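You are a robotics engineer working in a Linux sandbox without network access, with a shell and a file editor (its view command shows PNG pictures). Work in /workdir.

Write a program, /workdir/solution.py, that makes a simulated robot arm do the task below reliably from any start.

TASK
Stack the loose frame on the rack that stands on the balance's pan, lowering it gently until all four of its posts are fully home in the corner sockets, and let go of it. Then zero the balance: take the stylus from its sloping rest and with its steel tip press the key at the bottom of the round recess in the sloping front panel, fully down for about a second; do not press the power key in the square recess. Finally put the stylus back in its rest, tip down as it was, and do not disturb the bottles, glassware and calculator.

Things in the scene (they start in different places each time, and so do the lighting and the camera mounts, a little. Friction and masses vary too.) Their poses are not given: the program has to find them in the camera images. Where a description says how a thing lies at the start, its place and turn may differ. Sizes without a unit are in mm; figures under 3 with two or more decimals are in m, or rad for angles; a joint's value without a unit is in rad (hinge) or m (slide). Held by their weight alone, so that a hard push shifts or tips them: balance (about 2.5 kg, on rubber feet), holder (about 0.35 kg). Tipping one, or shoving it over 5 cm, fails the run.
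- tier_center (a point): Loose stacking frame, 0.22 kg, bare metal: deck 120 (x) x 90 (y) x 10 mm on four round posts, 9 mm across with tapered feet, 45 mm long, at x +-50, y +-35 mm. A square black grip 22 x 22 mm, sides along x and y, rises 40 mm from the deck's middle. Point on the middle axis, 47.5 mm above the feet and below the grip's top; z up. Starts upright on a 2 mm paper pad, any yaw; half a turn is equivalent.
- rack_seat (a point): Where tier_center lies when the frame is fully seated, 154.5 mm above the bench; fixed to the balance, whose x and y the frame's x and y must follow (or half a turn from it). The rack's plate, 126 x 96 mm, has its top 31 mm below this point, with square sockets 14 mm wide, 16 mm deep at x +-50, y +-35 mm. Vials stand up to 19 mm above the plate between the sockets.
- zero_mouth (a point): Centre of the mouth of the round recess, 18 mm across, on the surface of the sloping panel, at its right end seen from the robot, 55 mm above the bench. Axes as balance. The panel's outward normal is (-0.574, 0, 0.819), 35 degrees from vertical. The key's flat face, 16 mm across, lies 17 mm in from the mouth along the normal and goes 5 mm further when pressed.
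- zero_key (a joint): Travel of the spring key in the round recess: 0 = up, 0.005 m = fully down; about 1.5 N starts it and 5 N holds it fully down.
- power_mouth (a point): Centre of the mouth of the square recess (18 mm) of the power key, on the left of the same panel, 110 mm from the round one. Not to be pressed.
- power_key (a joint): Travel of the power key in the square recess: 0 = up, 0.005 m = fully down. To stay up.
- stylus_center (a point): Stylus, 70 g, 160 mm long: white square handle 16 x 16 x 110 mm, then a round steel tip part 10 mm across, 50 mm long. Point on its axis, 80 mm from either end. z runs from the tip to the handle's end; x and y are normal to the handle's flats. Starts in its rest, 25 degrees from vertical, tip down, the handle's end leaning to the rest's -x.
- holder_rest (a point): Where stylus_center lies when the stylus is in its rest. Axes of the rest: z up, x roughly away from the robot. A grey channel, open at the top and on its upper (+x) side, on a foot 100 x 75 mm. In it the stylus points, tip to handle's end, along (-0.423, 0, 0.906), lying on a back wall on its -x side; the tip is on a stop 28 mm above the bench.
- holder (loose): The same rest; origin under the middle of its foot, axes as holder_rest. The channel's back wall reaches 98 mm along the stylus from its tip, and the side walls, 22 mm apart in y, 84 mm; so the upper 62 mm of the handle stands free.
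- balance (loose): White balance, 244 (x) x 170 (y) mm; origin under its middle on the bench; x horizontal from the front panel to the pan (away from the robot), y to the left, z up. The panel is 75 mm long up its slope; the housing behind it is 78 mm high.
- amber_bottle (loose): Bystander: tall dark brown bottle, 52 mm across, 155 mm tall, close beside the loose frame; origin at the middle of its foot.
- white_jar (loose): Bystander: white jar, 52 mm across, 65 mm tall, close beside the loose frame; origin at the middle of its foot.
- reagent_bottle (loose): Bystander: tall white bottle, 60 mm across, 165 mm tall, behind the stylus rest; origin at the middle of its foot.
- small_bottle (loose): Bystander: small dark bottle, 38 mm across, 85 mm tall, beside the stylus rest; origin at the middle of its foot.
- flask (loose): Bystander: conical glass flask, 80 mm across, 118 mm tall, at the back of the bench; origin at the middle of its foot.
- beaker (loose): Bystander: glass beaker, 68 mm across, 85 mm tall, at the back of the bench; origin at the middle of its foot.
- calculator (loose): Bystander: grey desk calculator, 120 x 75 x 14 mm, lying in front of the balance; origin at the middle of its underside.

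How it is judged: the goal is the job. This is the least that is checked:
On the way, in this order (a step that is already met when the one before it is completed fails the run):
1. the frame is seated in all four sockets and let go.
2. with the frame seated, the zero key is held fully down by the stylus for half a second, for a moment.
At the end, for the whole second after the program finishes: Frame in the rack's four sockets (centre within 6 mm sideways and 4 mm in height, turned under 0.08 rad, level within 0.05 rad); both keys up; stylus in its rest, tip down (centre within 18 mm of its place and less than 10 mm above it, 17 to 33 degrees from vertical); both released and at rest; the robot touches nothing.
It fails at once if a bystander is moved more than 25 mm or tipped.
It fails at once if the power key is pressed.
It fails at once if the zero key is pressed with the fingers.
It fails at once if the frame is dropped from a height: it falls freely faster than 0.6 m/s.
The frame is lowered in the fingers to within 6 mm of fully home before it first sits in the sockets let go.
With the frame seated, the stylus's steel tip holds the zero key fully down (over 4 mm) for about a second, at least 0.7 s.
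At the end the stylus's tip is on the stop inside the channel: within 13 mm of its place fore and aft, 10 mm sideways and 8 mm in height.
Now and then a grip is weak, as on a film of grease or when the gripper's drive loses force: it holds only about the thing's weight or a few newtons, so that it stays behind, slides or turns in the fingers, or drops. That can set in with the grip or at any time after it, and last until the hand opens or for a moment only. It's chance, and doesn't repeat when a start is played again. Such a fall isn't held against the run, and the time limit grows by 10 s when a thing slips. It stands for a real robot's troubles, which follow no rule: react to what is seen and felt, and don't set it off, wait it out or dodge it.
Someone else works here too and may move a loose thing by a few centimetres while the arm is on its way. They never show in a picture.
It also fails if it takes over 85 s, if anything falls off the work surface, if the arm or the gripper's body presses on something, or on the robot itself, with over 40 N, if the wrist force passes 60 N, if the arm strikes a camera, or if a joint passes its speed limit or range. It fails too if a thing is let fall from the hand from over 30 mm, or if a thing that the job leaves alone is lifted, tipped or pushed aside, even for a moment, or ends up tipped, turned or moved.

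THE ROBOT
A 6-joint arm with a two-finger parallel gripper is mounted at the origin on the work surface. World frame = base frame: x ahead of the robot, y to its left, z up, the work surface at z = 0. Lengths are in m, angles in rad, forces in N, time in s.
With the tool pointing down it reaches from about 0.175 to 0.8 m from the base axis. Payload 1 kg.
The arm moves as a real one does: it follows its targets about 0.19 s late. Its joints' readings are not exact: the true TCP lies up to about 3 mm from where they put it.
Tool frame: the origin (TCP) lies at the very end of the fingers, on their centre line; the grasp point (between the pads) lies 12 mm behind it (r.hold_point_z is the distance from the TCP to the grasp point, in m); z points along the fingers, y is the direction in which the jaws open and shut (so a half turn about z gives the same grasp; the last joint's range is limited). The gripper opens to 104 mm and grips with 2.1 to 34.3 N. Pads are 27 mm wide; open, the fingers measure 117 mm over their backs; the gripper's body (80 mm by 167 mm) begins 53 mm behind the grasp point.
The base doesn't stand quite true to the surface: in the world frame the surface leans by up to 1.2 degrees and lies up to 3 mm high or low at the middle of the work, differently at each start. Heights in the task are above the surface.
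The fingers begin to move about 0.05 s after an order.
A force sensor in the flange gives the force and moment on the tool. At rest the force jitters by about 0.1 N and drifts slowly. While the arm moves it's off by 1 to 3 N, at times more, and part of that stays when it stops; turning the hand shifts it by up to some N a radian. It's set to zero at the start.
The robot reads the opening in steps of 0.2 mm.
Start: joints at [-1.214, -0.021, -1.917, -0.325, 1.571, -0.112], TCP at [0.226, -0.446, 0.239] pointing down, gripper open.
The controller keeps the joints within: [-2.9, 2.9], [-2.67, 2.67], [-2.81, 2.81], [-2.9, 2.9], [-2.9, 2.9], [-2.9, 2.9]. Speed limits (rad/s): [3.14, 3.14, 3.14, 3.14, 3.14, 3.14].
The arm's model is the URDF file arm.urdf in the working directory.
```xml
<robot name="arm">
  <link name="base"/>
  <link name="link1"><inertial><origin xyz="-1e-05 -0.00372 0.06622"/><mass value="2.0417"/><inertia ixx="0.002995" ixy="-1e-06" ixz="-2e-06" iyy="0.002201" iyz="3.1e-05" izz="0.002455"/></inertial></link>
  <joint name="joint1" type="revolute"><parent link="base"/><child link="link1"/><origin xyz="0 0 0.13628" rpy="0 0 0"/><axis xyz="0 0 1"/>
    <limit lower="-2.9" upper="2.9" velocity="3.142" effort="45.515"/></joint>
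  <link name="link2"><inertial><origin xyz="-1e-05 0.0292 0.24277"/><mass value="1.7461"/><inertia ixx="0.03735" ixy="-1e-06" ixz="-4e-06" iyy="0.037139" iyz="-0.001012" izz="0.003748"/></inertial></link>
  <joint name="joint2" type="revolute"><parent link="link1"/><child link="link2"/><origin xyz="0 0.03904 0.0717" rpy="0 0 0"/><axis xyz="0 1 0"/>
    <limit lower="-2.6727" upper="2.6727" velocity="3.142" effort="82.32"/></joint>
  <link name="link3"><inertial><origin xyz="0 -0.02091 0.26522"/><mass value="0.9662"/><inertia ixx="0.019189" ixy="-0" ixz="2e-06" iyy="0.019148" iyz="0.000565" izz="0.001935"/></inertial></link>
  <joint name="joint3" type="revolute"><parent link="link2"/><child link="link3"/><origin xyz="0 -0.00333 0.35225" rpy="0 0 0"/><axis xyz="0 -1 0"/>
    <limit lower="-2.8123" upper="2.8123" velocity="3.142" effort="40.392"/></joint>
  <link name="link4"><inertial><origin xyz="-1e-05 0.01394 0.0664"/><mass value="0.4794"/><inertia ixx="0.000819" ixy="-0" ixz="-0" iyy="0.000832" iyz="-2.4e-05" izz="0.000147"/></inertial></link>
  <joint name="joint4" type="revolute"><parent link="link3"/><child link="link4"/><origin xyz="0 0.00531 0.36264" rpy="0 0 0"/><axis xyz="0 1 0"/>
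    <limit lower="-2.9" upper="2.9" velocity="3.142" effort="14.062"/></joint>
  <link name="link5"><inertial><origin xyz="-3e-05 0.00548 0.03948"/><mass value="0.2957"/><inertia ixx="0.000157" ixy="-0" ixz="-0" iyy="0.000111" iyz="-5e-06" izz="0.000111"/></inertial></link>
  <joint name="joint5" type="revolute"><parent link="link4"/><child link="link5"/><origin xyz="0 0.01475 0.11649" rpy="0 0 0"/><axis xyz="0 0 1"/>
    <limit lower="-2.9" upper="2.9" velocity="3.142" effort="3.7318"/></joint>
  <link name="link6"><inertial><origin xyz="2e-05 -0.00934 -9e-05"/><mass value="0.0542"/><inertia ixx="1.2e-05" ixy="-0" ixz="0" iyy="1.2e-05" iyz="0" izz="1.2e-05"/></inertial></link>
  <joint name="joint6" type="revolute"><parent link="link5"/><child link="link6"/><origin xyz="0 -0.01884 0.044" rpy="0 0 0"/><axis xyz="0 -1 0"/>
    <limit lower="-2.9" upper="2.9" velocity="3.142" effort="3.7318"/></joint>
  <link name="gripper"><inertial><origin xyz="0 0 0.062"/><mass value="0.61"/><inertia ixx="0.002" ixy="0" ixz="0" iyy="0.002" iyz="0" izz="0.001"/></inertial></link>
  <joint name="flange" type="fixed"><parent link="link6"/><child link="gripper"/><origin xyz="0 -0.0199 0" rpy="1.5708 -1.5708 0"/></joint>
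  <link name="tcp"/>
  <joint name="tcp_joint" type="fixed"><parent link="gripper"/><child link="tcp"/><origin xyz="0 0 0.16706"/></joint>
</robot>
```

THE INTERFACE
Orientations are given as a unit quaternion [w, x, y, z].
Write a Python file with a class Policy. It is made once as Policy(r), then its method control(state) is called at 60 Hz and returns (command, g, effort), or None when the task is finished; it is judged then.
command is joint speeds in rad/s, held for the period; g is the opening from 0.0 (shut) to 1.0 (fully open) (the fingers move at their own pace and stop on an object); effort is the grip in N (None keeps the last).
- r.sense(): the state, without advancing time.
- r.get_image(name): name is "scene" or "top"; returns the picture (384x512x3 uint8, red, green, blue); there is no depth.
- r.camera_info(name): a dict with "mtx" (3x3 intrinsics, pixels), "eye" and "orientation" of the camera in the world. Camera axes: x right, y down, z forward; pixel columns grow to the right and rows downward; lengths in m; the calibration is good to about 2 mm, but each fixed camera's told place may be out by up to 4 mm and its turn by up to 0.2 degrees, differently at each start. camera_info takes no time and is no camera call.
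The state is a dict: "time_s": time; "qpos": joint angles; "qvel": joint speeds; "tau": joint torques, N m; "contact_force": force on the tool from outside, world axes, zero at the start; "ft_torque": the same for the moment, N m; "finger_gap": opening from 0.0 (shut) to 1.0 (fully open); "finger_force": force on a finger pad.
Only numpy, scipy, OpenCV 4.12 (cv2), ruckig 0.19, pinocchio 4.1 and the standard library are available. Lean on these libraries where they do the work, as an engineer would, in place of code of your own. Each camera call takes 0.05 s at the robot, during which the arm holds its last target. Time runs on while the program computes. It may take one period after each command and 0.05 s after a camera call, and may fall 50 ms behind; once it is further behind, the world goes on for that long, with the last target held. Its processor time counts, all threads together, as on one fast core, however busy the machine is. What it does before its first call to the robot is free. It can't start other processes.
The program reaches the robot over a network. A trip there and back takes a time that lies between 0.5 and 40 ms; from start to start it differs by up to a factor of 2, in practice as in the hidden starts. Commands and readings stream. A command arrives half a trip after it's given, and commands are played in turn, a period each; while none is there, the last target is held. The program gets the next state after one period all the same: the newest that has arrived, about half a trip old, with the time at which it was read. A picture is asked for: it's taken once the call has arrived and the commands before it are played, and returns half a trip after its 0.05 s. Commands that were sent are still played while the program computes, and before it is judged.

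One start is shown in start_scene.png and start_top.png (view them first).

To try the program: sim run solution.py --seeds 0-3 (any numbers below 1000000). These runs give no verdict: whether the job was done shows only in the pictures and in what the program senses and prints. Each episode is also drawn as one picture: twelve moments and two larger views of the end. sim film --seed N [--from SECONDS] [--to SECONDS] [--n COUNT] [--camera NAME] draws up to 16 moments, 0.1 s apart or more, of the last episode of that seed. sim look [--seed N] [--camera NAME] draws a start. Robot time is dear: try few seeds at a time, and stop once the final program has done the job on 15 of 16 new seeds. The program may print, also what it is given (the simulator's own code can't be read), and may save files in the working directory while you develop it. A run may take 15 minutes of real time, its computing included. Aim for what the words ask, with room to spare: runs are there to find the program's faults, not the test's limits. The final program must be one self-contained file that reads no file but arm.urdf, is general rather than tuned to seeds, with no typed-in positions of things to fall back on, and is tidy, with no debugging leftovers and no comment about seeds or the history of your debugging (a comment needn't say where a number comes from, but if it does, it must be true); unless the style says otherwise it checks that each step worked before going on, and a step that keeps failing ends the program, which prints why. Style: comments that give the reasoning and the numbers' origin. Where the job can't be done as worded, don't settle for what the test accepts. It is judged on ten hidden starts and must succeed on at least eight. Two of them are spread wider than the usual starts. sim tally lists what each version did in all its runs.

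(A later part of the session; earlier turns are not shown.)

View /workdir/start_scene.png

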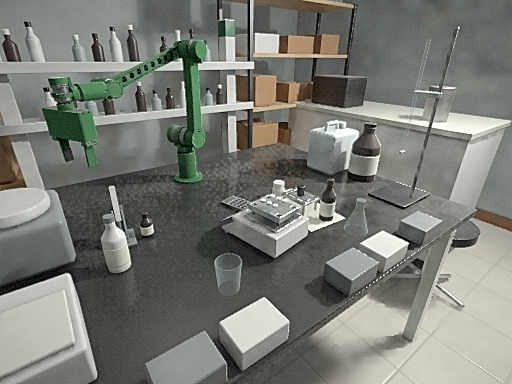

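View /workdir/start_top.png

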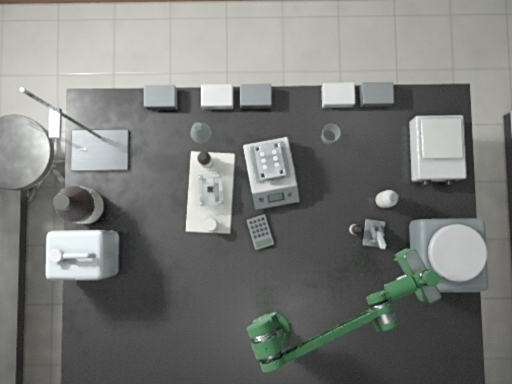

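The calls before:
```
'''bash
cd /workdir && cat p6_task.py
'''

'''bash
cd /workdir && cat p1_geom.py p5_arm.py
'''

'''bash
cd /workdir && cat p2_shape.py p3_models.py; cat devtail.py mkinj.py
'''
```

```text

# ---------------------------------------------------------------- the job

DOWN = np.diag([1.0, -1.0, -1.0, 1.0])  # tool axes, pointing down, in a standing thing's axes
PADS = pose((0, 0, -11.5 * MM))  # the grasp point in tool axes
WORK_AREA = pose((0.5, 0, 0)), (0.33, 0.62)  # middle and half sizes of the searched part of the bench
HALF_TURN = np.arange(0, np.pi, 0.09)  # the frame's yaws; a step moves its corners two pixels
CLEAR = 0.19  # above the bottles (165 mm) and the bench's lean
EMPTY_HEIGHT = 0.235  # for the empty hand, which must also clear the seated frame (203 mm)
STYLUS_HEIGHT = CLEAR + 0.105  # the stylus's tip hangs 95 mm below the fingertips
# The fingertips stop 8 mm above the deck, so the pads cover most of the grip.
FRAME_GRASP = pose((0, 0, 63 * MM)) @ DOWN
# The stylus is taken with the hand upright, 117 mm from its tip: the pads' corners clear the rest's
# back wall, and the hand need lean only 10 degrees at the key, where the arm is folded up tight.
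STYLUS_GRASP = pose((0, 0, 117 * MM), pitch=np.radians(25)) @ DOWN @ inv(PADS)
# Off the bench it is taken with the hand leaning 35 degrees and the pads' corners 2 mm above the
# bench; held like that it can still be brought to the key and into the rest.
LYING_GRASP = pose((11.5 * MM, 0, 115 * MM), pitch=np.radians(55)) @ DOWN @ inv(PADS)
LEVEL_GRASP = pose((-3 * MM, 0, 75 * MM), pitch=np.pi / 2) @ DOWN  # upright, where it balances
# Doubts: three shifts and three turns. A thing in the pads can slide in x and z and turn about y.
STANDING = np.array([8 * MM, 8 * MM, 1.5 * MM, 0.002, 0.002, 0.05])
HELD = np.array([2 * MM, 0.7 * MM, 2 * MM, 0.003, 0.003, 0.006])
SLIPPED = np.array([1 * MM, 0.7 * MM, 2 * MM, 0.003, 0.015, 0.006])


def wrist_turn(tool):
    """About how far the last joint is from its middle at an upright tool pose."""
    return abs(wrap(yaw_of(tool) - np.arctan2(tool[1, 3], tool[0, 3])))


class Policy:
    def __init__(self, r):
        self.r, self.arm = r, Arm()
        self.cameras = self.top = self.pictures = self.first_look = self.parking = None
        self.bench = np.eye(4)
        self.balance = self.frame = self.rest = None  # poses in the world
        self.held = None  # the held thing's pose in tool axes
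        self.lost = False  # a thing has slipped out and may lie anywhere
        self.regrip = False  # the stylus must go back to its rest to be taken afresh
        self.alarm = None  # where a thing was when it last seemed to have been moved
        self.missed = None  # the tool pose that the last failed insertion aimed for
        self.steps = self.job()

    def control(self, state):
        self.arm.update(state)
        try:
            return next(self.steps), self.arm.opening, self.arm.effort
        except StopIteration:
            return None
        except Failed as failure:
            print(f"Stopped: {failure}")
            return None

    def job(self):
        yield from self.retry("surveying the bench", self.survey)
        yield from self.retry("stacking the frame", self.stack_frame)
        yield from self.retry("zeroing the balance", self.zero_balance)
        yield from self.retry("putting the stylus back", self.return_stylus)
        print("Done: frame seated, balance zeroed, stylus in its rest.")

    def retry(self, name, step, tries=5):
        """Each step starts from whatever state the last try left, so it can simply be run again."""
        for attempt in range(tries):
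            try:
                return (yield from step(attempt))
            except Failed as failure:
                reason = failure
                self.lost |= isinstance(failure, Lost)
                print(f"{self.arm.state['time_s']:.1f} s, {name}: {failure}")
        raise Failed(f"{name} failed {tries} times, the last time because {reason}")

    # ------------------------------------------------------------ looking

    def look(self, sight=True):
        """Take both pictures with the arm at rest, and correct the cameras by the hand in them."""
        arm = self.arm
        yield from arm.settle()
        self.cameras = self.cameras or {name: Camera(self.r.camera_info(name)) for name in HAND_SEEN}
        images = {name: self.r.get_image(name) for name in self.cameras}
        yield from arm.wait(2 * DT)
        links, hand = arm.bodies()
        self.pictures = [Picture(self.cameras[name], image, links + hand) for name, image in images.items()]
        self.top = self.pictures[0]
        if sight:
            for name, picture in zip(images, self.pictures):
                self.sight_hand(picture, HAND_SEEN[name], links)

    def sight_hand(self, picture, shape, links):
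        camera, tool, slopes, offset = picture.camera, self.arm.tool, picture.slopes(20), np.zeros(3)
        for size in (1.5 * MM, 0.3 * MM):
            offsets = offset + np.mgrid[-9:10, -9:10].reshape(2, -1).T * size @ camera.T[:3, :2].T
            scores = agreement(camera, slopes, shape, tool, translations(offsets) @ tool, links)
            offset = offsets[scores.argmax()]
        if scores.max() > 12:
            point = apply(tool, (0, 0, -0.15))
            camera.learn(point, camera.project(point + offset))

    def view(self, T=None, short=0.15):
        """Look at the thing at T with the hand empty, or at the whole bench from the start pose."""
        arm = self.arm
        yield from arm.open(OPENING)
        yield from arm.rise(EMPTY_HEIGHT)
        yield from arm.swing(self.parking if T is None else self.viewpoint(T, EMPTY_HEIGHT, short))
        yield from self.look()
        # The first reading is some mrad off the controller's target; at rest after a move they agree.
        arm.q = np.array(arm.state["qpos"])

    def in_line(self, point, height):
        """The point at `height` that covers `point` in the top picture."""
        eye = self.cameras["top"].eye
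        return eye + (point - eye) * (eye[2] - height) / (eye[2] - point[2])

    def viewpoint(self, T, height, short):
        """A hand pose near the thing at T whose lid stays `short` of it in the top picture."""
        x, y, _ = self.in_line(T[:3, 3] * (1 - short / np.linalg.norm(T[:2, 3])), height + 0.167)
        scale = max(1, 0.28 / np.hypot(x, y))  # any nearer, the arm is folded up
        return pose((x * scale, y * scale, height), np.arctan2(y, x)) @ DOWN

    def on_bench(self, T, bench=None, lift=0.0):
        """The pose of a thing that stands on the bench where T is."""
        bench = self.bench if bench is None else bench
        local = inv(bench) @ T
        return bench @ pose((*local[:2, 3], lift), yaw_of(local))

    def survey(self, attempt):
        self.parking = self.arm.tool
        yield from self.look()
        middle, span = WORK_AREA
        facing = np.arange(-0.8, 0.81, 0.08)  # the balance and the rest face the robot
        found = {"balance": find(self.top, BALANCE, middle, span, facing),
                 "rest": find(self.top, FULL_REST, middle, span, facing)}
        found["frame"] = find(self.top, FRAME, middle, span, HALF_TURN, dark_grip, [(BALANCE, found["balance"][1])])
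        for name, (score, _) in found.items():
            if score < 0.33:  # true matches score 0.45 to 0.75
                raise Failed(f"the {name} is not to be seen")
        self.balance, self.rest, self.frame = (T for _, T in found.values())
        self.first_look = self.pictures, self.balance, self.rest
        self.level_bench()

    def level_bench(self):
        """Fit the bench's height and lean to the first pictures, with the cameras as now corrected."""
        pictures, balance, rest = self.first_look

        def standing(T, k):
            return lambda x: self.on_bench(T @ pose((x[k], x[k + 1], 0), x[k + 2]),
                                           nudge(WORK_AREA[0], np.r_[0, 0, x[:3], 0]))

        (self.bench, _), _ = fit(pictures, [(BALANCE, standing(balance, 3)), (FULL_REST, standing(rest, 6))],
                                 [3 * MM, 0.012, 0.012] + [0.01, 0.01, 0.05] * 2, reaches=(3, 3, 2, 1.5, 1))

    def relocate(self, name, shape, T, blockers=()):
        """Find a thing that stands near T, where someone may have moved it."""
        score, T = find(self.top, shape, self.on_bench(T), (0.075, 0.075), np.arange(-6, 7) * 0.07, blockers=blockers)
        if score < 0.22:
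            raise Failed(f"the {name} is not to be seen")
        return self.on_bench(T)

    def check_unmoved(self, name, shape, T, blockers=()):
        """A last look before closing in: does what shows of the thing look as it did when it was measured?"""
        before = self.pictures
        yield from self.look(sight=False)
        likeness = [now.likeness(then, (shape, T), blockers) for now, then in zip(self.pictures, before)]
        # If the last alarm was false, as the measurement since has shown, this one is too.
        known = self.alarm is not None and distance(self.alarm, T) < 3 * MM
        if not known and any(value is not None and value < 0.6 for value in likeness):
            self.alarm = T
            raise Failed(f"the {name} seems to have been moved")

    def find_held(self, shape):
        """The held thing's rough pose and the doubt about it: it may have slid or turned in the pads.

        In the pictures a small turn looks much like a shift. So a turn is believed only if the grip
        has been felt to weaken, or if it fits far better than the angle from the grasp.
        """
        pads, held = self.arm.tool @ PADS, inv(PADS) @ self.held
        slopes = [now.slopes(10, then) for now, then in zip(self.pictures, self.first_look[0])]

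        def best(xs, zs, turns, stiffness):
            slides = np.array([(x, 0, z) for x in xs for z in zs])
            # Weight and presses slide a thing along the fingers, hardly across them.
            doubt = stiffness * (slides[:, 0] / (3 + 0.25 * abs(slides[:, 2]))) ** 2
            options = []
            for turn in turns:
                T = pose(pitch=turn) @ held
                poses = pads @ translations(slides * MM) @ T
                scores = sum(agreement(p.camera, s, shape, pads @ T, poses, p.blockers)
                             for p, s in zip(self.pictures, slopes)) - doubt
                options.append((scores.max(), poses[scores.argmax()]))
            return max(options, key=lambda pair: pair[0])

        near = best(np.arange(-7, 7.1), np.arange(-5, 5.1), [0], 0)
        far = best(np.arange(-10, 10.1, 2), np.arange(-16, 40.1, 2), np.arange(-0.6, 0.61, 0.03), 4)
        if far[0] > (0.85 * near[0] if self.arm.faltered else 1.4 * near[0] + 4):
            return far[1], SLIPPED
        return near[1], HELD

    def measure(self, shape, name, goal_shape, goal, blockers=()):
        """Measure the held thing and its goal in the same pictures, so that the cameras' errors cancel."""
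        held, doubt = self.find_held(shape)
        goal = self.relocate(name, goal_shape, goal, [(shape, held), *blockers])
        pads = self.arm.tool @ PADS
        parts = [(shape, lambda x: nudge(pads, x[:6]) @ inv(pads) @ held),
                 (goal_shape, lambda x: nudge(goal, x[6:12]))]
        (held, goal), quality = fit(self.pictures, parts, np.r_[doubt, STANDING], (2, 1.5, 1, 1), blockers)
        if quality[1].max() < 0.4:
            raise Failed(f"the pictures do not show the {name} clearly")
        if quality[0].max() > 0.3:  # else the pose from the grasp is the better guess; touch will tell
            self.held = inv(self.arm.tool) @ held
        self.arm.faltered = False
        return goal

    # ------------------------------------------------------------ handling

    def hand_for(self, T):
        """The tool pose that puts the held thing at T."""
        return T @ inv(self.held)

    def take(self, grasp, width, thing, away):
        """Go down onto a thing, grip it and lift it by the vector `away`."""
        arm = self.arm
        arm.tare()
        yield from arm.line(shifted(grasp, 0.05 * Z), 0.2, stop=lambda: np.linalg.norm(arm.force) > 12)
        yield from arm.line(grasp, 0.06, limit=6)
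        for _ in range(3):
            yield from arm.grip(width)
            self.held = inv(grasp) @ thing  # the pads square it up and centre it
            yield from arm.line(shifted(grasp, away), 0.06, stop=lambda: arm.weak)
            if not arm.weak:
                return
            print(f"{arm.state['time_s']:.1f} s: the grip is weak; setting the thing down to take it again")
            arm.width = None
            yield from arm.line(grasp, 0.04)
            yield from arm.settle()
            yield from arm.open(width + 20 * MM)
        raise Failed("the grip stays weak")

    def insert(self, name, home, depth, force, speed, probe):
        """Feed the held thing along -z of `home` into an opening `depth` deep, until it bottoms.

        Returns whether `force` was met there, with the thing still in. If it stops on the rim
        it is drawn back; when a fresh look then leads to the same aim, the opening is felt
        for at `probe` to each side.
        """
        arm, out, aim = self.arm, home[:3, 2], self.hand_for(home)
        sides = [(0, 0)]
        if self.missed is not None and distance(self.missed, aim) < 3.5 * MM:
            sides = [(1, 0), (-1, 0), (0, 1), (0, -1), (1, 1), (1, -1), (-1, 1), (-1, -1)]
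        for side in sides:
            entry = shifted(aim, home[:3, :2] @ side * probe + (depth + 6 * MM) * out)
            arm.tare()
            yield from arm.line(entry, 0.06, limit=5)
            yield from arm.wait(0.1)
            arm.tare()
            met = yield from arm.push(-out, 1.4 * depth + 6 * MM, force, speed)
            short = (arm.tool[:3, 3] - aim[:3, 3]) @ out
            if short < min(0.4 * depth, 10 * MM):  # the heights are known to some 4 mm
                self.missed = None
                return met
            yield from arm.line(shifted(arm.target, (depth + 7 * MM - short) * out), 0.06)
            yield from arm.wait(0.3)
        self.missed = aim
        raise Failed(f"the {name} stopped {short / MM:.0f} mm short")

    # ------------------------------------------------------------ the frame

    def stack_frame(self, attempt):
        if not self.arm.width:
            yield from self.locate_frame()
            if self.seated():
                return (yield from self.view(self.rest))
            yield from self.take_frame()
        yield from self.seat_frame()
        yield from self.view(self.rest)
        self.balance = self.relocate("balance", BALANCE, self.balance, [(FRAME, self.frame)])
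        (self.balance,), _ = refine(self.pictures, [(BALANCE, self.balance, STANDING)], blockers=[(FRAME, self.frame)])
        self.frame = self.frame_on_rack(self.balance @ SEAT)
        if not self.seated():
            raise Failed("the frame is not in its sockets")

    def seated(self):
        """Seen from afar this is good to some 4 mm; a frame that stands on the plate is 16 mm high."""
        offset = inv(self.balance @ SEAT) @ self.frame
        return np.linalg.norm(offset[:3, 3]) < 9 * MM and abs(wrap(yaw_of(offset), np.pi)) < 0.1

    def frame_on_rack(self, T):
        """The frame's pose near T, with its height from the scene camera."""
        offsets = np.mgrid[-4:5:2, -4:5:2, -4:37:2].reshape(3, -1).T * MM
        poses = translations(offsets) @ T
        scores = sum(agreement(now.camera, now.slopes(10, then), FRAME, T, poses, now.blockers)
                     for now, then in zip(self.pictures, self.first_look[0]))
        return poses[scores.argmax()]

    def locate_frame(self):
        if self.lost:
            yield from self.view()
            self.balance = self.relocate("balance", BALANCE, self.balance)
            places = [(self.on_bench(WORK_AREA[0]), WORK_AREA[1], [(BALANCE, self.balance)]),
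                      (self.balance @ pose((0, 0, PLATE_Z * MM)), (0.08, 0.08), [])]
            _, self.frame = max((find(self.top, FRAME, middle, span, HALF_TURN, dark_grip, blockers)
                                 for middle, span, blockers in places), key=lambda pair: pair[0])
            self.lost = False
        yield from self.view(self.frame)
        self.level_bench()
        on_rack = self.frame[2, 3] > 0.06
        lift = SEAT[2, 3] if on_rack else 2 * MM
        score, frame = find(self.top, FRAME, self.on_bench(self.frame, lift=lift), (0.11, 0.11), HALF_TURN, dark_grip)
        level = STANDING * [1, 1, 0.1, 0.1, 0.1, 1]  # the top picture alone says nothing of height
        (frame,), quality = refine([self.top], [(FRAME, self.on_bench(frame, lift=lift), level)], reaches=(1.5, 1, 1))
        if score < 0.4 or quality.max() < 0.42:  # the frame's edges are 0.5 to 0.7 found, a look-alike's 0.3
            self.lost = True
            raise Failed("the frame is not to be seen standing")
        self.frame = frame
        if on_rack:
            self.frame = self.frame_on_rack(self.frame)

    def take_frame(self):
        grasp = self.frame_grasp()
        yield from self.arm.swing(at_height(grasp, max(CLEAR, grasp[2, 3] + 0.065)))
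        yield from self.check_unmoved("frame", FRAME, self.frame)
        yield from self.take(grasp, 22 * MM, self.frame, 0.02 * Z)

    def frame_grasp(self):
        """Of the four ways to take the grip, one that keeps the hand's long body off the amber bottle."""
        _, bottle = search(self.top, AMBER_BOTTLE, self.on_bench(self.frame), (0.2, 0.2), [0],
                           blockers=[(FRAME, self.frame)])[0]

        def cost(quarter):
            grasp = self.frame @ pose(yaw=quarter * np.pi / 2) @ FRAME_GRASP
            x, y, _ = abs(apply(inv(grasp), bottle[:3, 3]))
            room = np.hypot(max(x - 0.058, 0), max(y - 0.084, 0)) - 0.014  # the neck is at the body's height
            # Jaws along the frame's y leave its ends in the top camera's view.
            return wrist_turn(grasp) + 2 * (quarter % 2) + 500 * max(0.015 - room, 0), grasp

        return min(map(cost, range(4)), key=lambda pair: pair[0])[1]

    def seat(self):
        """The frame's seated pose, the way round that turns the wrist least."""
        return min((self.balance @ SEAT @ pose(yaw=turn) for turn in (0, np.pi)),
                   key=lambda T: wrist_turn(self.hand_for(T)))

    def seat_frame(self):
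        arm = self.arm
        yield from arm.rise(CLEAR + 0.065)
        # In front of the balance the frame shows against the dark bench and hides nothing of the rack.
        # The panel's edge is 163 mm from the rack's middle, and half the deck covers 70 mm of bench.
        front = self.seat()
        front[:3, 3] = self.in_line(apply(self.balance, (-0.26, 0, 0.035)), CLEAR + 0.05) - 0.05 * Z
        yield from arm.swing(self.hand_for(front))
        yield from self.look()
        self.level_bench()
        self.balance = self.measure(FRAME, "balance", BALANCE, self.balance)
        home, up = self.seat(), self.balance[:3, 2]
        yield from arm.line(self.hand_for(shifted(home, 0.055 * up)))  # the feet pass 20 mm above the vials
        yield from self.check_unmoved("balance", BALANCE, self.balance, [(FRAME, arm.tool @ self.held)])
        met = yield from self.insert("frame", home, SOCKET_DEPTH, 4.0, 9 * MM, 5 * MM)
        # In a weak grip the frame slides before 4 N is reached, but the sockets still take its 2.2 N.
        if not met and arm.force @ up < 1.2:
            arm.faltered = True
            raise Failed("the sockets' floors were not felt")
        yield from arm.let_go(-up)
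        self.frame = home
        yield from arm.line(shifted(arm.target, 0.07 * up))

    # ------------------------------------------------------------ the stylus

    def stylus_in_rest(self):
        """Find the rest in the latest pictures, and tell whether the handle's free end is where it belongs."""
        rest = self.relocate("rest", REST, self.rest)
        (self.rest,), _ = refine(self.pictures, [(REST, rest, STANDING)])
        stylus = self.rest @ IN_REST
        poses = translations(np.mgrid[-6:7:2, -6:7:2, -4:5:2].reshape(3, -1).T * MM) @ stylus
        scores = sum(agreement(p.camera, p.slopes(20), FREE_END, stylus, poses, p.blockers) for p in self.pictures)
        if scores.max() < 7:  # an empty rest scores about 0, a full one 14 or more
            return False
        (self.rest,), _ = refine(self.pictures, [(FULL_REST, self.rest, STANDING)])
        return True

    def take_stylus(self):
        """From its rest, which the latest pictures must show, or else from the bench."""
        if not self.stylus_in_rest():
            return (yield from self.pick_up_stylus())
        yield from self.arm.swing(shifted(self.rest @ IN_REST @ STYLUS_GRASP, 0.085 * Z))
        yield from self.check_unmoved("stylus", FULL_REST, self.rest)
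        yield from self.draw_stylus()

    def draw_stylus(self):
        """Along the channel until the tip is off its stop; straight up then leads away from the back wall."""
        stylus = self.rest @ IN_REST
        yield from self.take(stylus @ STYLUS_GRASP, 16 * MM, stylus, stylus[:3, :3] @ (2 * MM, 0, 20 * MM))

    def pick_up_stylus(self):
        """A fallen stylus seldom lies where the hand has room to lean, so it is first laid elsewhere."""
        arm = self.arm
        yield from self.view()
        middle, span = WORK_AREA
        score, stylus = find(self.top, STYLUS, self.on_bench(middle) @ LYING, span, np.arange(0, 2 * np.pi, 0.05),
                             blockers=[(BALANCE, self.balance)])
        if score < 0.5:
            raise Failed("the stylus is neither in its rest nor lying on the bench")
        stylus = self.on_bench(stylus @ inv(LYING)) @ LYING
        (stylus,), _ = refine([self.top], [(STYLUS, stylus, [0.1 * MM, 5 * MM, 5 * MM, 0.05, 1e-4, 1e-4])])
        grasp = min((stylus @ LEVEL_GRASP @ pose(yaw=turn) for turn in (0, np.pi)), key=wrist_turn)
        # Bottles, labels and the balance are white, so anything as white as the handle is in the way.
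        free = self.top.free([(STYLUS, stylus)])
        handle = sample(self.top.grey, self.top.camera.project(apply(stylus, [(8 * MM, 0, 0.1)]))[None])[0, 0]
        if np.mean(self.top.grey[self.top.cover([(HAND, grasp)]) * free > 0] > 0.85 * handle) > 0.05:
            raise Failed("the stylus lies too close to other things to be picked up")
        laid = self.clear_place(free)
        arm.opening = 36 * MM / FULL_OPENING
        yield from arm.swing(at_height(grasp, EMPTY_HEIGHT))
        yield from self.take(grasp, 16 * MM, stylus, 0.02 * Z)
        laid = min((laid @ pose(yaw=turn) @ pose((0.1, 0, 0)) @ LYING for turn in (0, np.pi)),
                   key=lambda T: wrist_turn(self.hand_for(T)))
        yield from arm.rise(CLEAR + 0.01)
        yield from arm.swing(at_height(self.hand_for(laid), CLEAR + 0.01))
        yield from arm.line(shifted(self.hand_for(laid), 8 * MM * Z))
        yield from arm.settle()
        arm.tare()
        yield from arm.push(-Z, 14 * MM, 2.0, 12 * MM)
        yield from arm.let_go(-Z)
        yield from arm.rise(0.06)
        yield from self.take(laid @ LYING_GRASP, 16 * MM, laid, 0.02 * Z)

    def clear_place(self, free):
        """The barest spot of bench at an easy reach, with x across the line to the robot."""
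        edges = np.linalg.norm(self.top.slopes(10), axis=2) * free > 0.5
        room = cv2.distanceTransform(np.uint8(~edges & (self.top.grey * free < 170)), cv2.DIST_L2, 3)
        places = [self.on_bench(pose(yaw=angle) @ pose((reach, 0, 0), np.pi / 2))
                  for reach in np.arange(0.35, 0.5, 0.02) for angle in np.arange(-0.8, 0.81, 0.05)]
        rooms = sample(room, self.top.camera.project(np.array(places)[:, :3, 3])[None])[0]
        if rooms.max() < 26:  # pixels: 100 mm
            raise Failed("there is no room on the bench to lay the stylus down")
        return places[rooms.argmax()]

    def zero_balance(self, attempt):
        arm = self.arm
        if not arm.width:
            if attempt:
                yield from self.view(self.rest)
            yield from self.take_stylus()
            yield from self.carry_to_key()
        elif self.regrip or arm.weak:
            yield from self.put_stylus_down()
            yield from arm.rise(arm.target[2, 3] + 0.03)
            yield from self.draw_stylus()
            yield from self.carry_to_key()
        self.regrip = False
        yield from arm.line(self.before_key())
        yield from self.look()
        self.balance = self.measure(STYLUS, "balance", BALANCE, self.balance, [(FRAME, self.balance @ SEAT)])
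        bottom = self.balance @ ZERO_MOUTH @ pose((0, 0, -KEY_BOTTOM))
        out = bottom[:3, 2]
        # A stylus that has swung down in the pads would need more lean than the arm has room for.
        if arm.weak or self.hand_for(bottom)[:3, 2] @ self.balance[:3, 0] > np.sin(0.4):
            self.regrip = True
            raise Failed("the stylus is held too badly to press with")
        # The key needs 5 N to stay down; 0.85 s plus the way in and out makes about a second.
        met = yield from self.insert("stylus's tip", bottom, KEY_BOTTOM, 6.5, 12 * MM, 5.5 * MM)
        pressed = met and (yield from arm.hold(-out, 5.5, 0.85))
        yield from arm.line(shifted(arm.target, (KEY_BOTTOM + 0.025) * out), 0.08)
        if not pressed:
            self.regrip, arm.faltered = attempt > 0, True
            raise Failed("the stylus gave way before the key was down")

    def carry_to_key(self):
        yield from self.arm.rise(STYLUS_HEIGHT)
        yield from self.arm.swing(at_height(self.before_key(), STYLUS_HEIGHT))

    def before_key(self):
        """70 mm out from the recess both cameras see the stylus, and the top one the panel too."""
        return self.hand_for(self.balance @ ZERO_MOUTH @ pose((0, 0, 0.07)))

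    def put_stylus_down(self):
        arm = self.arm
        yield from arm.rise(STYLUS_HEIGHT)
        # Leaning the hand brings the stylus out from under it, into the top camera's view.
        yield from arm.swing(self.viewpoint(self.rest, STYLUS_HEIGHT, 0.2) @ pose(pitch=0.25))
        yield from self.look()
        self.rest = self.measure(STYLUS, "rest", REST, self.rest)
        home = self.rest @ IN_REST @ pose((2.5 * MM, 0, 0))  # just off the back wall
        # Rather than lean the hand far, stand the stylus up by as much as 14 degrees; let go, it falls back.
        lean = np.arcsin(self.hand_for(home)[:3, 2] @ self.rest[:3, 0])
        home = home @ pose(pitch=np.clip(lean - 0.2, 0, 0.25))
        above = self.hand_for(shifted(home, 0.05 * home[:3, 2] + 0.07 * Z))
        yield from arm.swing(at_height(above, max(STYLUS_HEIGHT - 0.02, above[2, 3])))
        yield from arm.line(above)
        yield from self.check_unmoved("rest", REST, self.rest, [(STYLUS, arm.tool @ self.held)])
        # The tight part is the last 34 mm, from where the square handle enters between the side walls.
        yield from self.insert("stylus", home, 34 * MM, 2.0, 18 * MM, 4 * MM)
        yield from arm.let_go(-home[:3, 2])

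    def return_stylus(self, attempt):
        if attempt and not self.arm.width:
            yield from self.view(self.rest)
            if self.stylus_in_rest():
                return
            yield from self.pick_up_stylus()
        yield from self.put_stylus_down()
        yield from self.view(self.rest)
        if not self.stylus_in_rest():
            raise Failed("the stylus is not in its rest")
```

```text
from collections import deque

import cv2
import numpy as np
import pinocchio as pin
from ruckig import InputParameter, Ruckig, Trajectory
from scipy.spatial.transform import Rotation

cv2.setNumThreads(1)
X, Y, Z = np.eye(3)
MM = 1e-3


# ---------------------------------------------------------------- poses

def pose(xyz=(0, 0, 0), yaw=0.0, pitch=0.0):
    """A 4x4 pose, turned about z and then about its own y."""
    T = np.eye(4)
    T[:3, :3] = pin.rpy.rpyToMatrix(0.0, float(pitch), float(yaw))
    T[:3, 3] = xyz
    return T


def nudge(T, step):
    """T shifted by step[:3] and turned by the rotation vector step[3:], in its own axes."""
    D = np.eye(4)
    D[:3, :3] = pin.exp3(np.asarray(step[3:], float))
    D[:3, 3] = step[:3]
    return T @ D


def shifted(T, vector):
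    """T shifted in world axes."""
    return pose(vector) @ T


def at_height(T, z):
    return shifted(T, (z - T[2, 3]) * Z)


def apply(T, points):
    return np.asarray(points) @ T[:3, :3].T + T[:3, 3]


def yaw_of(T):
    return np.arctan2(T[1, 0], T[0, 0])


def distance(A, B):
    return np.linalg.norm(A[:3, 3] - B[:3, 3])


def unit(v):
    return v / np.maximum(np.linalg.norm(v, axis=-1, keepdims=True), 1e-12)


def wrap(angle, period=2 * np.pi):
    return (angle + period / 2) % period - period / 2


inv = np.linalg.inv


# ---------------------------------------------------------------- the arm

DT = 1 / 60
FULL_OPENING = 104 * MM
OPENING = 66 * MM  # 22 mm of room each side of the frame's grip, and narrow enough among the bottles
GRIP_FORCE = 34.0  # all the gripper has; both things are solid


class Failed(Exception):
    """A step did not work."""


class Lost(Failed):
    """The fingers no longer hold the thing."""


class Arm:
    """Motions are generators that yield one joint speed command per period."""

    def __init__(self):
        self.model = pin.buildModelFromUrdf("arm.urdf")
        self.data = self.model.createData()
        self.tcp = self.model.getFrameId("tcp")
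        self.state = self.q = None  # q is the running joint target
        self.opening, self.effort = 1.0, None
        self.width = None  # of the thing in the fingers
        self.faltered = False  # whether the grip has been weak since the thing was last measured
        self.forces = deque(maxlen=12)
        self.zero = np.zeros(3)

    def update(self, state):
        self.state = state
        self.forces.append(np.array(state["contact_force"]))
        if self.q is None:
            self.q = np.array(state["qpos"])

    def forward(self, q):
        pin.framesForwardKinematics(self.model, self.data, q)
        return self.data.oMf[self.tcp].homogeneous.copy()

    def inverse(self, T):
        """Joints for a tool pose, on the arm's present branch."""
        q = self.q.copy()
        for _ in range(60):
            now = self.forward(q)
            error = np.r_[T[:3, 3] - now[:3, 3], pin.log3(T[:3, :3] @ now[:3, :3].T)]
            if abs(error).max() < 1e-6:
                q[5] = wrap(q[5])
                if np.all(abs(q) < self.model.upperPositionLimit - 0.03):
                    return q
                break
            J = pin.computeFrameJacobian(self.model, self.data, q, self.tcp, pin.LOCAL_WORLD_ALIGNED)
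            step = np.linalg.solve(J, error)
            q += step * min(1, 0.3 / abs(step).max())
        raise Failed(f"the pose at {T[:3, 3].round(3)} is out of reach")

    @property
    def tool(self):
        return self.forward(np.array(self.state["qpos"]))

    @property
    def target(self):
        return self.forward(self.q)

    @property
    def gap(self):
        return self.state["finger_gap"] * FULL_OPENING

    @property
    def weak(self):
        """A sound grip reads within 1 N of what was asked for."""
        return bool(self.width) and self.state["finger_force"] < GRIP_FORCE - 2.5

    @property
    def force(self):
        return np.mean(list(self.forces)[-3:], 0) - self.zero

    def tare(self):
        """The sensor's offset changes with every move and turn, so each contact is felt from a new zero."""
        self.zero = np.mean(self.forces, 0)

    def bodies(self):
        """The links, the hand and the fingers as (shape, pose)."""
        tool = self.tool
        links = [(shape, self.data.oMi[joint].homogeneous.copy()) for joint, shape in LINKS.items()]
        fingers = [(FINGER, tool @ pose((0, side * (self.gap / 2 + 4 * MM), 0))) for side in (-1, 1)]
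        return links, [(HAND, tool), *fingers]

    def step(self, q):
        speed = np.clip((q - self.q) / DT, -2.5, 2.5)  # the joints' limit is 3.14 rad/s
        self.q = self.q + speed * DT
        yield speed
        self.faltered |= self.weak
        if self.width and self.gap < self.width - 6 * MM:
            self.width = None
            raise Lost("it slipped out of the fingers")

    def wait(self, seconds):
        for _ in range(round(seconds / DT)):
            yield from self.step(self.q)

    def settle(self):
        """Wait out the arm's lag."""
        yield from self.wait(0.2)
        for _ in range(40):
            if abs(np.array(self.state["qvel"])).max() < 0.008:
                break
            yield from self.step(self.q)

    @staticmethod
    def _profile(length, speed, acceleration):
        """Shares of a path, one per period, on a jerk-limited profile."""
        request, trajectory = InputParameter(1), Trajectory(1)
        request.target_position = [length]
        request.max_velocity, request.max_acceleration = [speed], [acceleration]
        request.max_jerk = [acceleration * 10]
        Ruckig(1).calculate(request, trajectory)
        return [trajectory.at_time(t)[0][0] / length for t in np.arange(DT, trajectory.duration + DT, DT)]

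    def swing(self, T):
        """A long move in joint space, softer with a thing in the fingers."""
        start, change = self.q, self.inverse(T) - self.q
        length = max(abs(change * [1, 1, 1, 0.7, 0.7, 0.5]).max(), 1e-6)  # the wrist may turn faster
        for share in self._profile(length, *((0.8, 2.0) if self.width else (1.1, 3.5))):
            yield from self.step(start + share * change)

    def line(self, T, speed=0.25, limit=None, stop=lambda: False):
        """A straight move, cut short by `stop`; returns whether it got there.

        With a force `limit` it keeps watch until the lagging arm has arrived, and on meeting
        something backs off and fails.
        """
        start = self.target
        change = np.r_[start[:3, :3].T @ (T[:3, 3] - start[:3, 3]), pin.log3(start[:3, :3].T @ T[:3, :3])]
        length = max(np.linalg.norm(change[:3]), 0.2 * np.linalg.norm(change[3:]), 1e-6)
        self.inverse(T)
        for share in self._profile(length, speed, 1.0) + [1.0] * (20 if limit else 0):
            yield from self.step(self.inverse(nudge(start, share * change)))
            if limit and np.linalg.norm(self.force) > limit:
                back = self.inverse(shifted(self.tool, -8 * MM * unit(T[:3, 3] - start[:3, 3])))
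                for _ in range(20):
                    yield from self.step(back)
                raise Failed("the hand met something on its way")
            if stop():
                return False
        return True

    def rise(self, height):
        if self.target[2, 3] < height:
            yield from self.line(at_height(self.target, height))

    def push(self, direction, reach, force, speed):
        """Creep along `direction`, giving way to side forces, until `force` is met or `reach` is used up.

        Returns whether the force was met.
        """
        start, offset = self.target, np.zeros(3)
        for _ in range(round((reach / speed + 3) / DT)):
            along = -self.force @ direction
            if along > force:
                return True
            side = self.force + along * direction
            # Slower as the force builds: what is under way when it is met still arrives, 0.2 s later.
            velocity = direction * speed * np.clip(1 - along / force, 0.25, 1)
            velocity += unit(side) * np.clip(np.linalg.norm(side) - 0.8, 0, 4) * MM
            offset = offset + velocity * DT
            if offset @ direction > reach:
                break
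            yield from self.step(self.inverse(shifted(start, offset)))
        return False

    def hold(self, direction, force, seconds):
        """Keep at least `force` on for `seconds` without a break; returns whether that worked."""
        start, offset, held = self.tool, 0.0, 0.0
        for _ in range(round((seconds + 1.5) / DT)):
            along = -self.force @ direction
            # The joints' integrators build up force for as long as the target lies beyond the stop,
            # so the target stays where the tool is and moves only if the force leaves a band.
            offset += DT * 2 * MM * (int(along < force + 1.5) - int(along > force + 7))
            yield from self.step(self.inverse(shifted(start, offset * direction)))
            held = held + DT if along > force else 0.0
            if held >= seconds:
                return True
        return False

    def let_go(self, direction):
        """Take the push along `direction` off a thing that has been set down, and open."""
        eased = self.inverse(shifted(self.tool, -0.8 * MM * direction))
        for _ in range(15):
            yield from self.step(eased)
        yield from self.open(OPENING)

    def open(self, gap):
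        self.width, self.opening = None, gap / FULL_OPENING
        for _ in range(60):
            if self.gap > gap - 4 * MM:
                break
            yield from self.step(self.q)

    def grip(self, width):
        """Close on a thing of known width."""
        self.opening, self.effort = 0.0, GRIP_FORCE
        gaps = deque(maxlen=8)
        for tick in range(90):
            yield from self.step(self.q)
            gaps.append(self.gap)
            if tick > 20 and max(gaps) - min(gaps) < 0.3 * MM:
                break
        if abs(self.gap - width) > 3 * MM:
            raise Failed(f"the fingers closed to {self.gap / MM:.0f} mm, not {width / MM:.0f} mm")
        self.width, self.faltered = width, False
```

```text

# ---------------------------------------------------------------- shapes

def rectangle(x0, x1, y0, y1):
    return np.array([[x0, y0], [x1, y0], [x1, y1], [x0, y1]], float)


def square(x, y, side):
    return rectangle(x - side / 2, x + side / 2, y - side / 2, y + side / 2)


def circle(x, y, across, sides=8):
    a = (np.arange(sides) + 0.5) * 2 * np.pi / sides
    return np.c_[np.cos(a), np.sin(a)] * across / (1 + np.cos(np.pi / sides)) + [x, y]


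class Shape:
    """What a thing looks like: points on its edges, and convex solids that hide what is behind.

    Sizes are given in mm. `tone` says how a part compares with what is seen around it:
    +1 brighter, -1 darker, 0 either; with None the part only hides other things.
    """
    SPACING = 6 * MM  # under two pixels in either camera

    def __init__(self):
        # A row: point, tangent, outward direction, normals of the two faces, tone, weight, crease.
        self.rows = np.zeros((0, 18))
        self.solids = []

    def _edge(self, a, b, outward, face1, face2, tone, weight, crease=False):
        length = np.linalg.norm(b - a)
        n = max(1, round(length / self.SPACING))
        common = np.r_[unit(b - a), outward, face1, face2, tone, weight * length / n / self.SPACING, crease]
        points = a + np.outer((np.arange(n) + 0.5) / n, b - a)
        self.rows = np.vstack([self.rows, np.c_[points, np.tile(common, (n, 1))]])

    @staticmethod
    def _ring(outline, z, T):
        corners = apply(T, np.c_[outline, np.full(len(outline), z)] * MM)
        return corners, unit(np.cross(np.roll(corners, -1, 0) - corners, T[:3, 2]))

    def mark(self, outline, z, tone, T=np.eye(4), weight=1.0, sides=None):
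        """A flat patch that faces +z; `sides` picks the sides that show."""
        corners, out = self._ring(outline, z, T)
        for i in sides or range(len(corners)):
            self._edge(corners[i], corners[(i + 1) % len(corners)], out[i], T[:3, 2], 0 * Z, tone, weight)
        return self

    def prism(self, outline, z0, z1, tone=None, T=np.eye(4), weight=1.0, ends=(True, True), end_weight=1.0,
              creases=False):
        """A solid whose silhouette is looked for, and with `creases` the edges between its visible sides.

        `ends` picks the rims (z0, z1) that show.
        """
        (low, out), (high, _), up = self._ring(outline, z0, T), self._ring(outline, z1, T), T[:3, 2]
        normals = np.vstack([out, up, -up])
        self.solids.append((normals, np.sum(normals * np.vstack([low, high[0], low[0]]), 1), np.vstack([low, high])))
        if tone is not None:
            for i in range(len(low)):
                j = (i + 1) % len(low)
                self._edge(low[i], high[i], out[i] + out[i - 1], out[i], out[i - 1], tone, weight, creases)
                for ring, cap, shows in ((low, -up, ends[0]), (high, up, ends[1])):
                    if shows:
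                        self._edge(ring[i], ring[j], out[i] + cap, out[i], cap, tone, weight * end_weight)
        return self

    def hides(self, T, points, eye, margin):
        """Which world points lie behind this shape, grown by `margin`, as seen from the eye."""
        local = inv(T)
        points, eye = apply(local, points), apply(local, eye)
        hidden = np.zeros(len(points), bool)
        for normals, offsets, _ in self.solids:
            start = points @ normals.T - offsets - margin
            rate = eye @ normals.T - offsets - margin - start
            t = -start / np.where(abs(rate) < 1e-12, 1e-12, rate)
            enter = np.where(rate < 0, t, 0).max(1).clip(0)
            hidden |= enter < np.where(rate < 0, 1, t).min(1)
        return hidden

    def outline(self, T, eye, blockers=()):
        """The edge points that can be seen: (rows, points in the world)."""
        sight = apply(inv(T), eye) - self.rows[:, :3]
        front1, front2 = (np.sum(self.rows[:, k:k + 3] * sight, 1) > 0 for k in (9, 12))
        rows = self.rows.copy()
        rows[front1 & front2, 15] = 0
        rows = rows[(front1 != front2) | (front1 & (rows[:, 17] > 0))]
        points = apply(T, rows[:, :3])
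        hidden = self.hides(T, points, eye, -0.3 * MM)
        for shape, where in blockers:
            # The margin covers the blur and the doubt about where the blocker is.
            hidden |= shape.hides(where, points, eye, 4 * MM)
        return rows[~hidden], points[~hidden]


# Sizes are the task's; those it does not give were measured in the two cameras' pictures.
CORNERS = [(x, y) for x in (-50, 50) for y in (-35, 35)]

# The balance's origin is taken on the bench under the rack's middle.
PLATE_Z = 123.5
SOCKET_DEPTH = 16 * MM
SEAT = pose((0, 0, PLATE_Z * MM - SOCKET_DEPTH))  # the frame's feet on the sockets' floors
PANEL = pose((-132.3 * MM, 0, 55 * MM), pitch=-np.radians(35))  # z is the outward normal
ZERO_MOUTH = PANEL @ pose((0, -55 * MM, 0))
KEY_BOTTOM = 22 * MM  # 17 mm to the key's face and 5 mm of travel
BALANCE = (Shape()
           .prism(rectangle(-100, 82, -85.3, 85.3), 11.7, 78, 1)
           .prism(rectangle(-63, 63, -48, 48), PLATE_Z - 18, PLATE_Z - 2)
           .prism(rectangle(-65, 65, -65, 65), 78, 86)
           .prism(rectangle(-37.5, 30, -85, 85), -25, -0.5, T=PANEL)
           .mark(rectangle(-38, 38, -85, 85), 0, 1, PANEL, sides=[3])
           .mark(square(0, 55, 18), 0, -1, PANEL)
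           .mark(circle(0, -55, 18), 0, -1, PANEL))
for corner in CORNERS:  # the rims catch the light, so the dark patches seem 2 mm lower
    BALANCE.mark(square(*corner, 13.2), PLATE_Z - 2, -1, weight=2)
for vial in [(x, y) for x in (-24, 0, 24) for y in (-22, 22)]:
    BALANCE.mark(circle(*vial, 17.3), PLATE_Z + 18, 1, weight=0.5)

# The frame's origin is between its feet. Its metal may look brighter or darker than what is behind.
FRAME = (Shape()
         .prism(rectangle(-60, 60, -45, 45), 45, 55, 0)
         .prism(square(0, 0, 22), 55, 95, -1, weight=4))
for slot in (-22, 22):  # the deck's two slots tell its x from its y
    FRAME.mark(rectangle(-46, 46, slot - 9, slot + 9), 55, 0, weight=0.5, sides=[0, 2])
for corner in CORNERS:
    FRAME.prism(circle(*corner, 9), 2, 45, 0, ends=(False, False))
AMBER_BOTTLE = Shape().mark(circle(0, 0, 50), 90, -1)  # its dark shoulder, from above

# The stylus's origin is its tip; the rest's is under the middle of its foot.
STYLUS = (Shape()
          .prism(square(0, 0, 16), 50, 160, 1, creases=True, end_weight=3)
          .prism(circle(0, 0, 10), 0, 50, 0, weight=0.5, ends=(True, False)))
FREE_END = Shape().prism(square(0, 0, 16), 95, 160, 1, ends=(False, True))
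LYING = pose((0, 0, 8 * MM), pitch=-np.pi / 2)
IN_REST = pose((21 * MM, 0, 28 * MM), pitch=-np.radians(25))
REST = (Shape()
        .prism(rectangle(-50, 50, -37.5, 37.5), 0, 7.5, 1)
        .prism(rectangle(-13, -9, -15, 15), -5, 98, T=IN_REST))
FULL_REST = (Shape()
             .prism(rectangle(-50, 50, -37.5, 37.5), 0, 7.5, 1)
             .prism(square(0, 0, 16), 50, 160, 1, IN_REST, weight=2))

# The hand, in tool axes, serves to correct the cameras. From above its grey lid and the wrist's
# round cap are sharpest, from the side its green box. Both have a bracket on the -x side.
BACKWARD = pose(pitch=np.pi)
HAND_SEEN = {
    "top": (Shape()
            .mark(rectangle(-19.5, 19.5, -79.5, 79.5), 167, 1, BACKWARD)
            .mark(circle(0, 0, 43, 16), 254, 0, BACKWARD)
            .prism(circle(0, 0, 54), -253, -168)),
    "scene": (Shape()
              .prism(rectangle(-22, 22, -81.5, 81.5), -164, -81, 0, ends=(False, True))
              .mark(rectangle(-22, 22, -81.5, 81.5), 164.2, 0, BACKWARD)
              .prism(circle(0, 0, 50), -254, -166)
              .prism(rectangle(-58, -22, -16, 16), -105, -62))}
HAND = (Shape()
        .prism(rectangle(-23, 23, -82, 82), -167, -70)
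        .prism(circle(0, 0, 50), -254, -167)
        .prism(rectangle(-58, -22, -16, 16), -105, -62))
FINGER = Shape().prism(rectangle(-13.5, 13.5, -4, 4), -70, 0)
# Rough hulls of the arm's links, by joint number, in the joints' axes.
LINKS = {2: Shape().prism(rectangle(-35, 35, -40, 65), -40, 390),
         3: Shape().prism(rectangle(-25, 25, -45, 10), -35, 390),
         4: Shape().prism(circle(0, 14, 56), -30, 140).prism(rectangle(-30, 30, -110, 30), -30, 30)}


import pickle as _pk, time as _tm, os as _os
_Base=Policy
_LOG=dict(ticks=[],looks=[],ev=[],fits=[]);_P=[None]
def _ev(*a):
    s='%.2f '%_P[0].arm.state['time_s']+' '.join(str(np.round(x,4)) if isinstance(x,(float,np.ndarray,np.floating)) else str(x) for x in a);_LOG['ev'].append(s)
def _pz(T): return np.r_[T[:3,3]*1e3,pin.rpy.matrixToRpy(T[:3,:3])*1e3].round(1)
np.set_printoptions(suppress=True,linewidth=200)
_fit=fit
def fit(pictures,parts,*a,**k):
    out=_fit(pictures,parts,*a,**k)
    nm=[[n for n,v in globals().items() if v is p[0]][0] for p in parts]
    _ev('fit',*[f'{n} {_pz(T)} q{q.round(2)}' for n,T,q in zip(nm,*out)])
    if pictures[0] is _P[0].top: _LOG['fits'].append((len(_LOG['looks'])-1,nm,out[0],[p.camera.T for p in _P[0].pictures]))
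    return out
_search=search
def search(p,sh,m,span,*a,**k):
    o=_search(p,sh,m,span,*a,**k)
    if span[0] in(.004,.06): _ev('  chk',o[0][0],(o[0][1]-m)[:2,3]*1e3)
    return o
_find=find
def find(*a,**k):
    o=_find(*a,**k);_ev('find',o[0],_pz(o[1]),'moved',(o[1]-a[2])[:2,3]*1e3);return o
def _wrapgen(cls,name):
    f=getattr(cls,name)
    def g(s,*a,**k):
        _ev('>',name)
        r=yield from f(s,*a,**k)
        A=_P[0].arm;_ev('<',name,r,'tool',_pz(A.tool),'F',A.force,'gap',A.gap*1e3,float(A.state['finger_force']));return r
    setattr(cls,name,g)
_lk=Picture.likeness
def _l(*a):
    o=_lk(*a);_ev('  like',o);return o
Picture.likeness=_l
for n in('push','grip','hold'):_wrapgen(Arm,n)
def _inject(s,st,o): return o
class _R:
    def __init__(s,r): s.r=r;s.hold_point_z=r.hold_point_z;s.camera_info=r.camera_info;s.im={}
    def get_image(s,n): s.im[n]=s.r.get_image(n);return s.im[n]
class Policy(_Base):
    def __init__(s,r): _P[0]=s;super().__init__(_R(r))
    def look(s,*a,**k):
        yield from super().look(*a,**k)
        _LOG['looks'].append(dict(st=s.arm.state,im=dict(s.r.im),T=[p.camera.T for p in s.pictures],held=s.held,balance=s.balance,rest=s.rest,frame=s.frame,bench=s.bench));_ev('look',len(_LOG['looks'])-1)
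    def sight_hand(s,p,*a):
        c=p.camera;T=c.T;n=len(c.sightings);super().sight_hand(p,*a)
        _ev('  sight',*([c.sightings[-1][1]-c.project(c.sightings[-1][0],X) for X in(T,c.T)] if len(c.sightings)>n else ['none']))
    def insert(s,name,home,*a):
        aim=s.hand_for(home);r=yield from super().insert(name,home,*a);_ev('short',name,float((s.arm.tool-aim)[:3,3]@home[:3,2]*1e3));return r
    def find_held(s,sh):
        T,d=super().find_held(sh);_ev('rough',_pz(inv(s.arm.tool@s.held)@T),'SLIP' if d is SLIPPED else '');return T,d
    def frame_on_rack(s,T):
        o=super().frame_on_rack(T);_ev('onrack',_pz(inv(T)@o));return o
    def measure(s,*a,**k):
        h=s.held;o=super().measure(*a,**k);_ev('held',_pz(inv(h)@s.held));return o
    def control(s,st):
        try:o=super().control(st)
        except Exception:
            import traceback;traceback.print_exc();print(traceback.format_exc());o=None
        if o is not None: o=_inject(s,st,o)
        _LOG['ticks'].append((st,s.arm.q.copy(),s.arm.zero.copy(),s.arm.opening))
        if o is None or st['time_s']>84:
            _LOG['info']={n:s.r.camera_info(n) for n in('top','scene')}
            tag='%.4f'%_LOG['info']['top']['eye'][0]+'%.4f'%_LOG['info']['top']['eye'][1];print('log',tag);_pk.dump(_LOG,open('logs/'+tag+'.pkl','wb'));return None
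        return o
src=open('dev.py').read()
T='''
_S=dict(t0=None,done=False)
def _inject(s,st,o):
    v,g,e=o;t=st['time_s'];a=s.arm
    if _S['done']: return o
    if _S['t0'] is None and a.width and abs(a.width-%f)<1e-3 and a.tool[2,3]>%f: _S['t0']=t+%f
    if _S['t0'] is None or t<_S['t0']: return o
    dur=%f
    if t>_S['t0']+dur or g>0: _S['done']=True;return o
    return v,%s,%s
'''
for n,a in dict(A=(.022,.24,.7,.2,'.28','e'),B=(.016,.27,1.0,.25,'.22','e'),C=(.016,.27,.5,99,'g','2.1'),D=(.022,.24,.5,99,'g','2.1'),F=(.016,.27,.5,.05,'.165','2.1')).items():
    open('inj%s.py'%n,'w').write(src+T%a)
open('injE.py','w').write(src+'''
_m=Policy.measure
def _mm(s,sh,*a,**k):
    g=_m(s,sh,*a,**k);return g@pose((0,.006 if a[0]=='balance' else .005,0))
Policy.measure=_mm
''')
```

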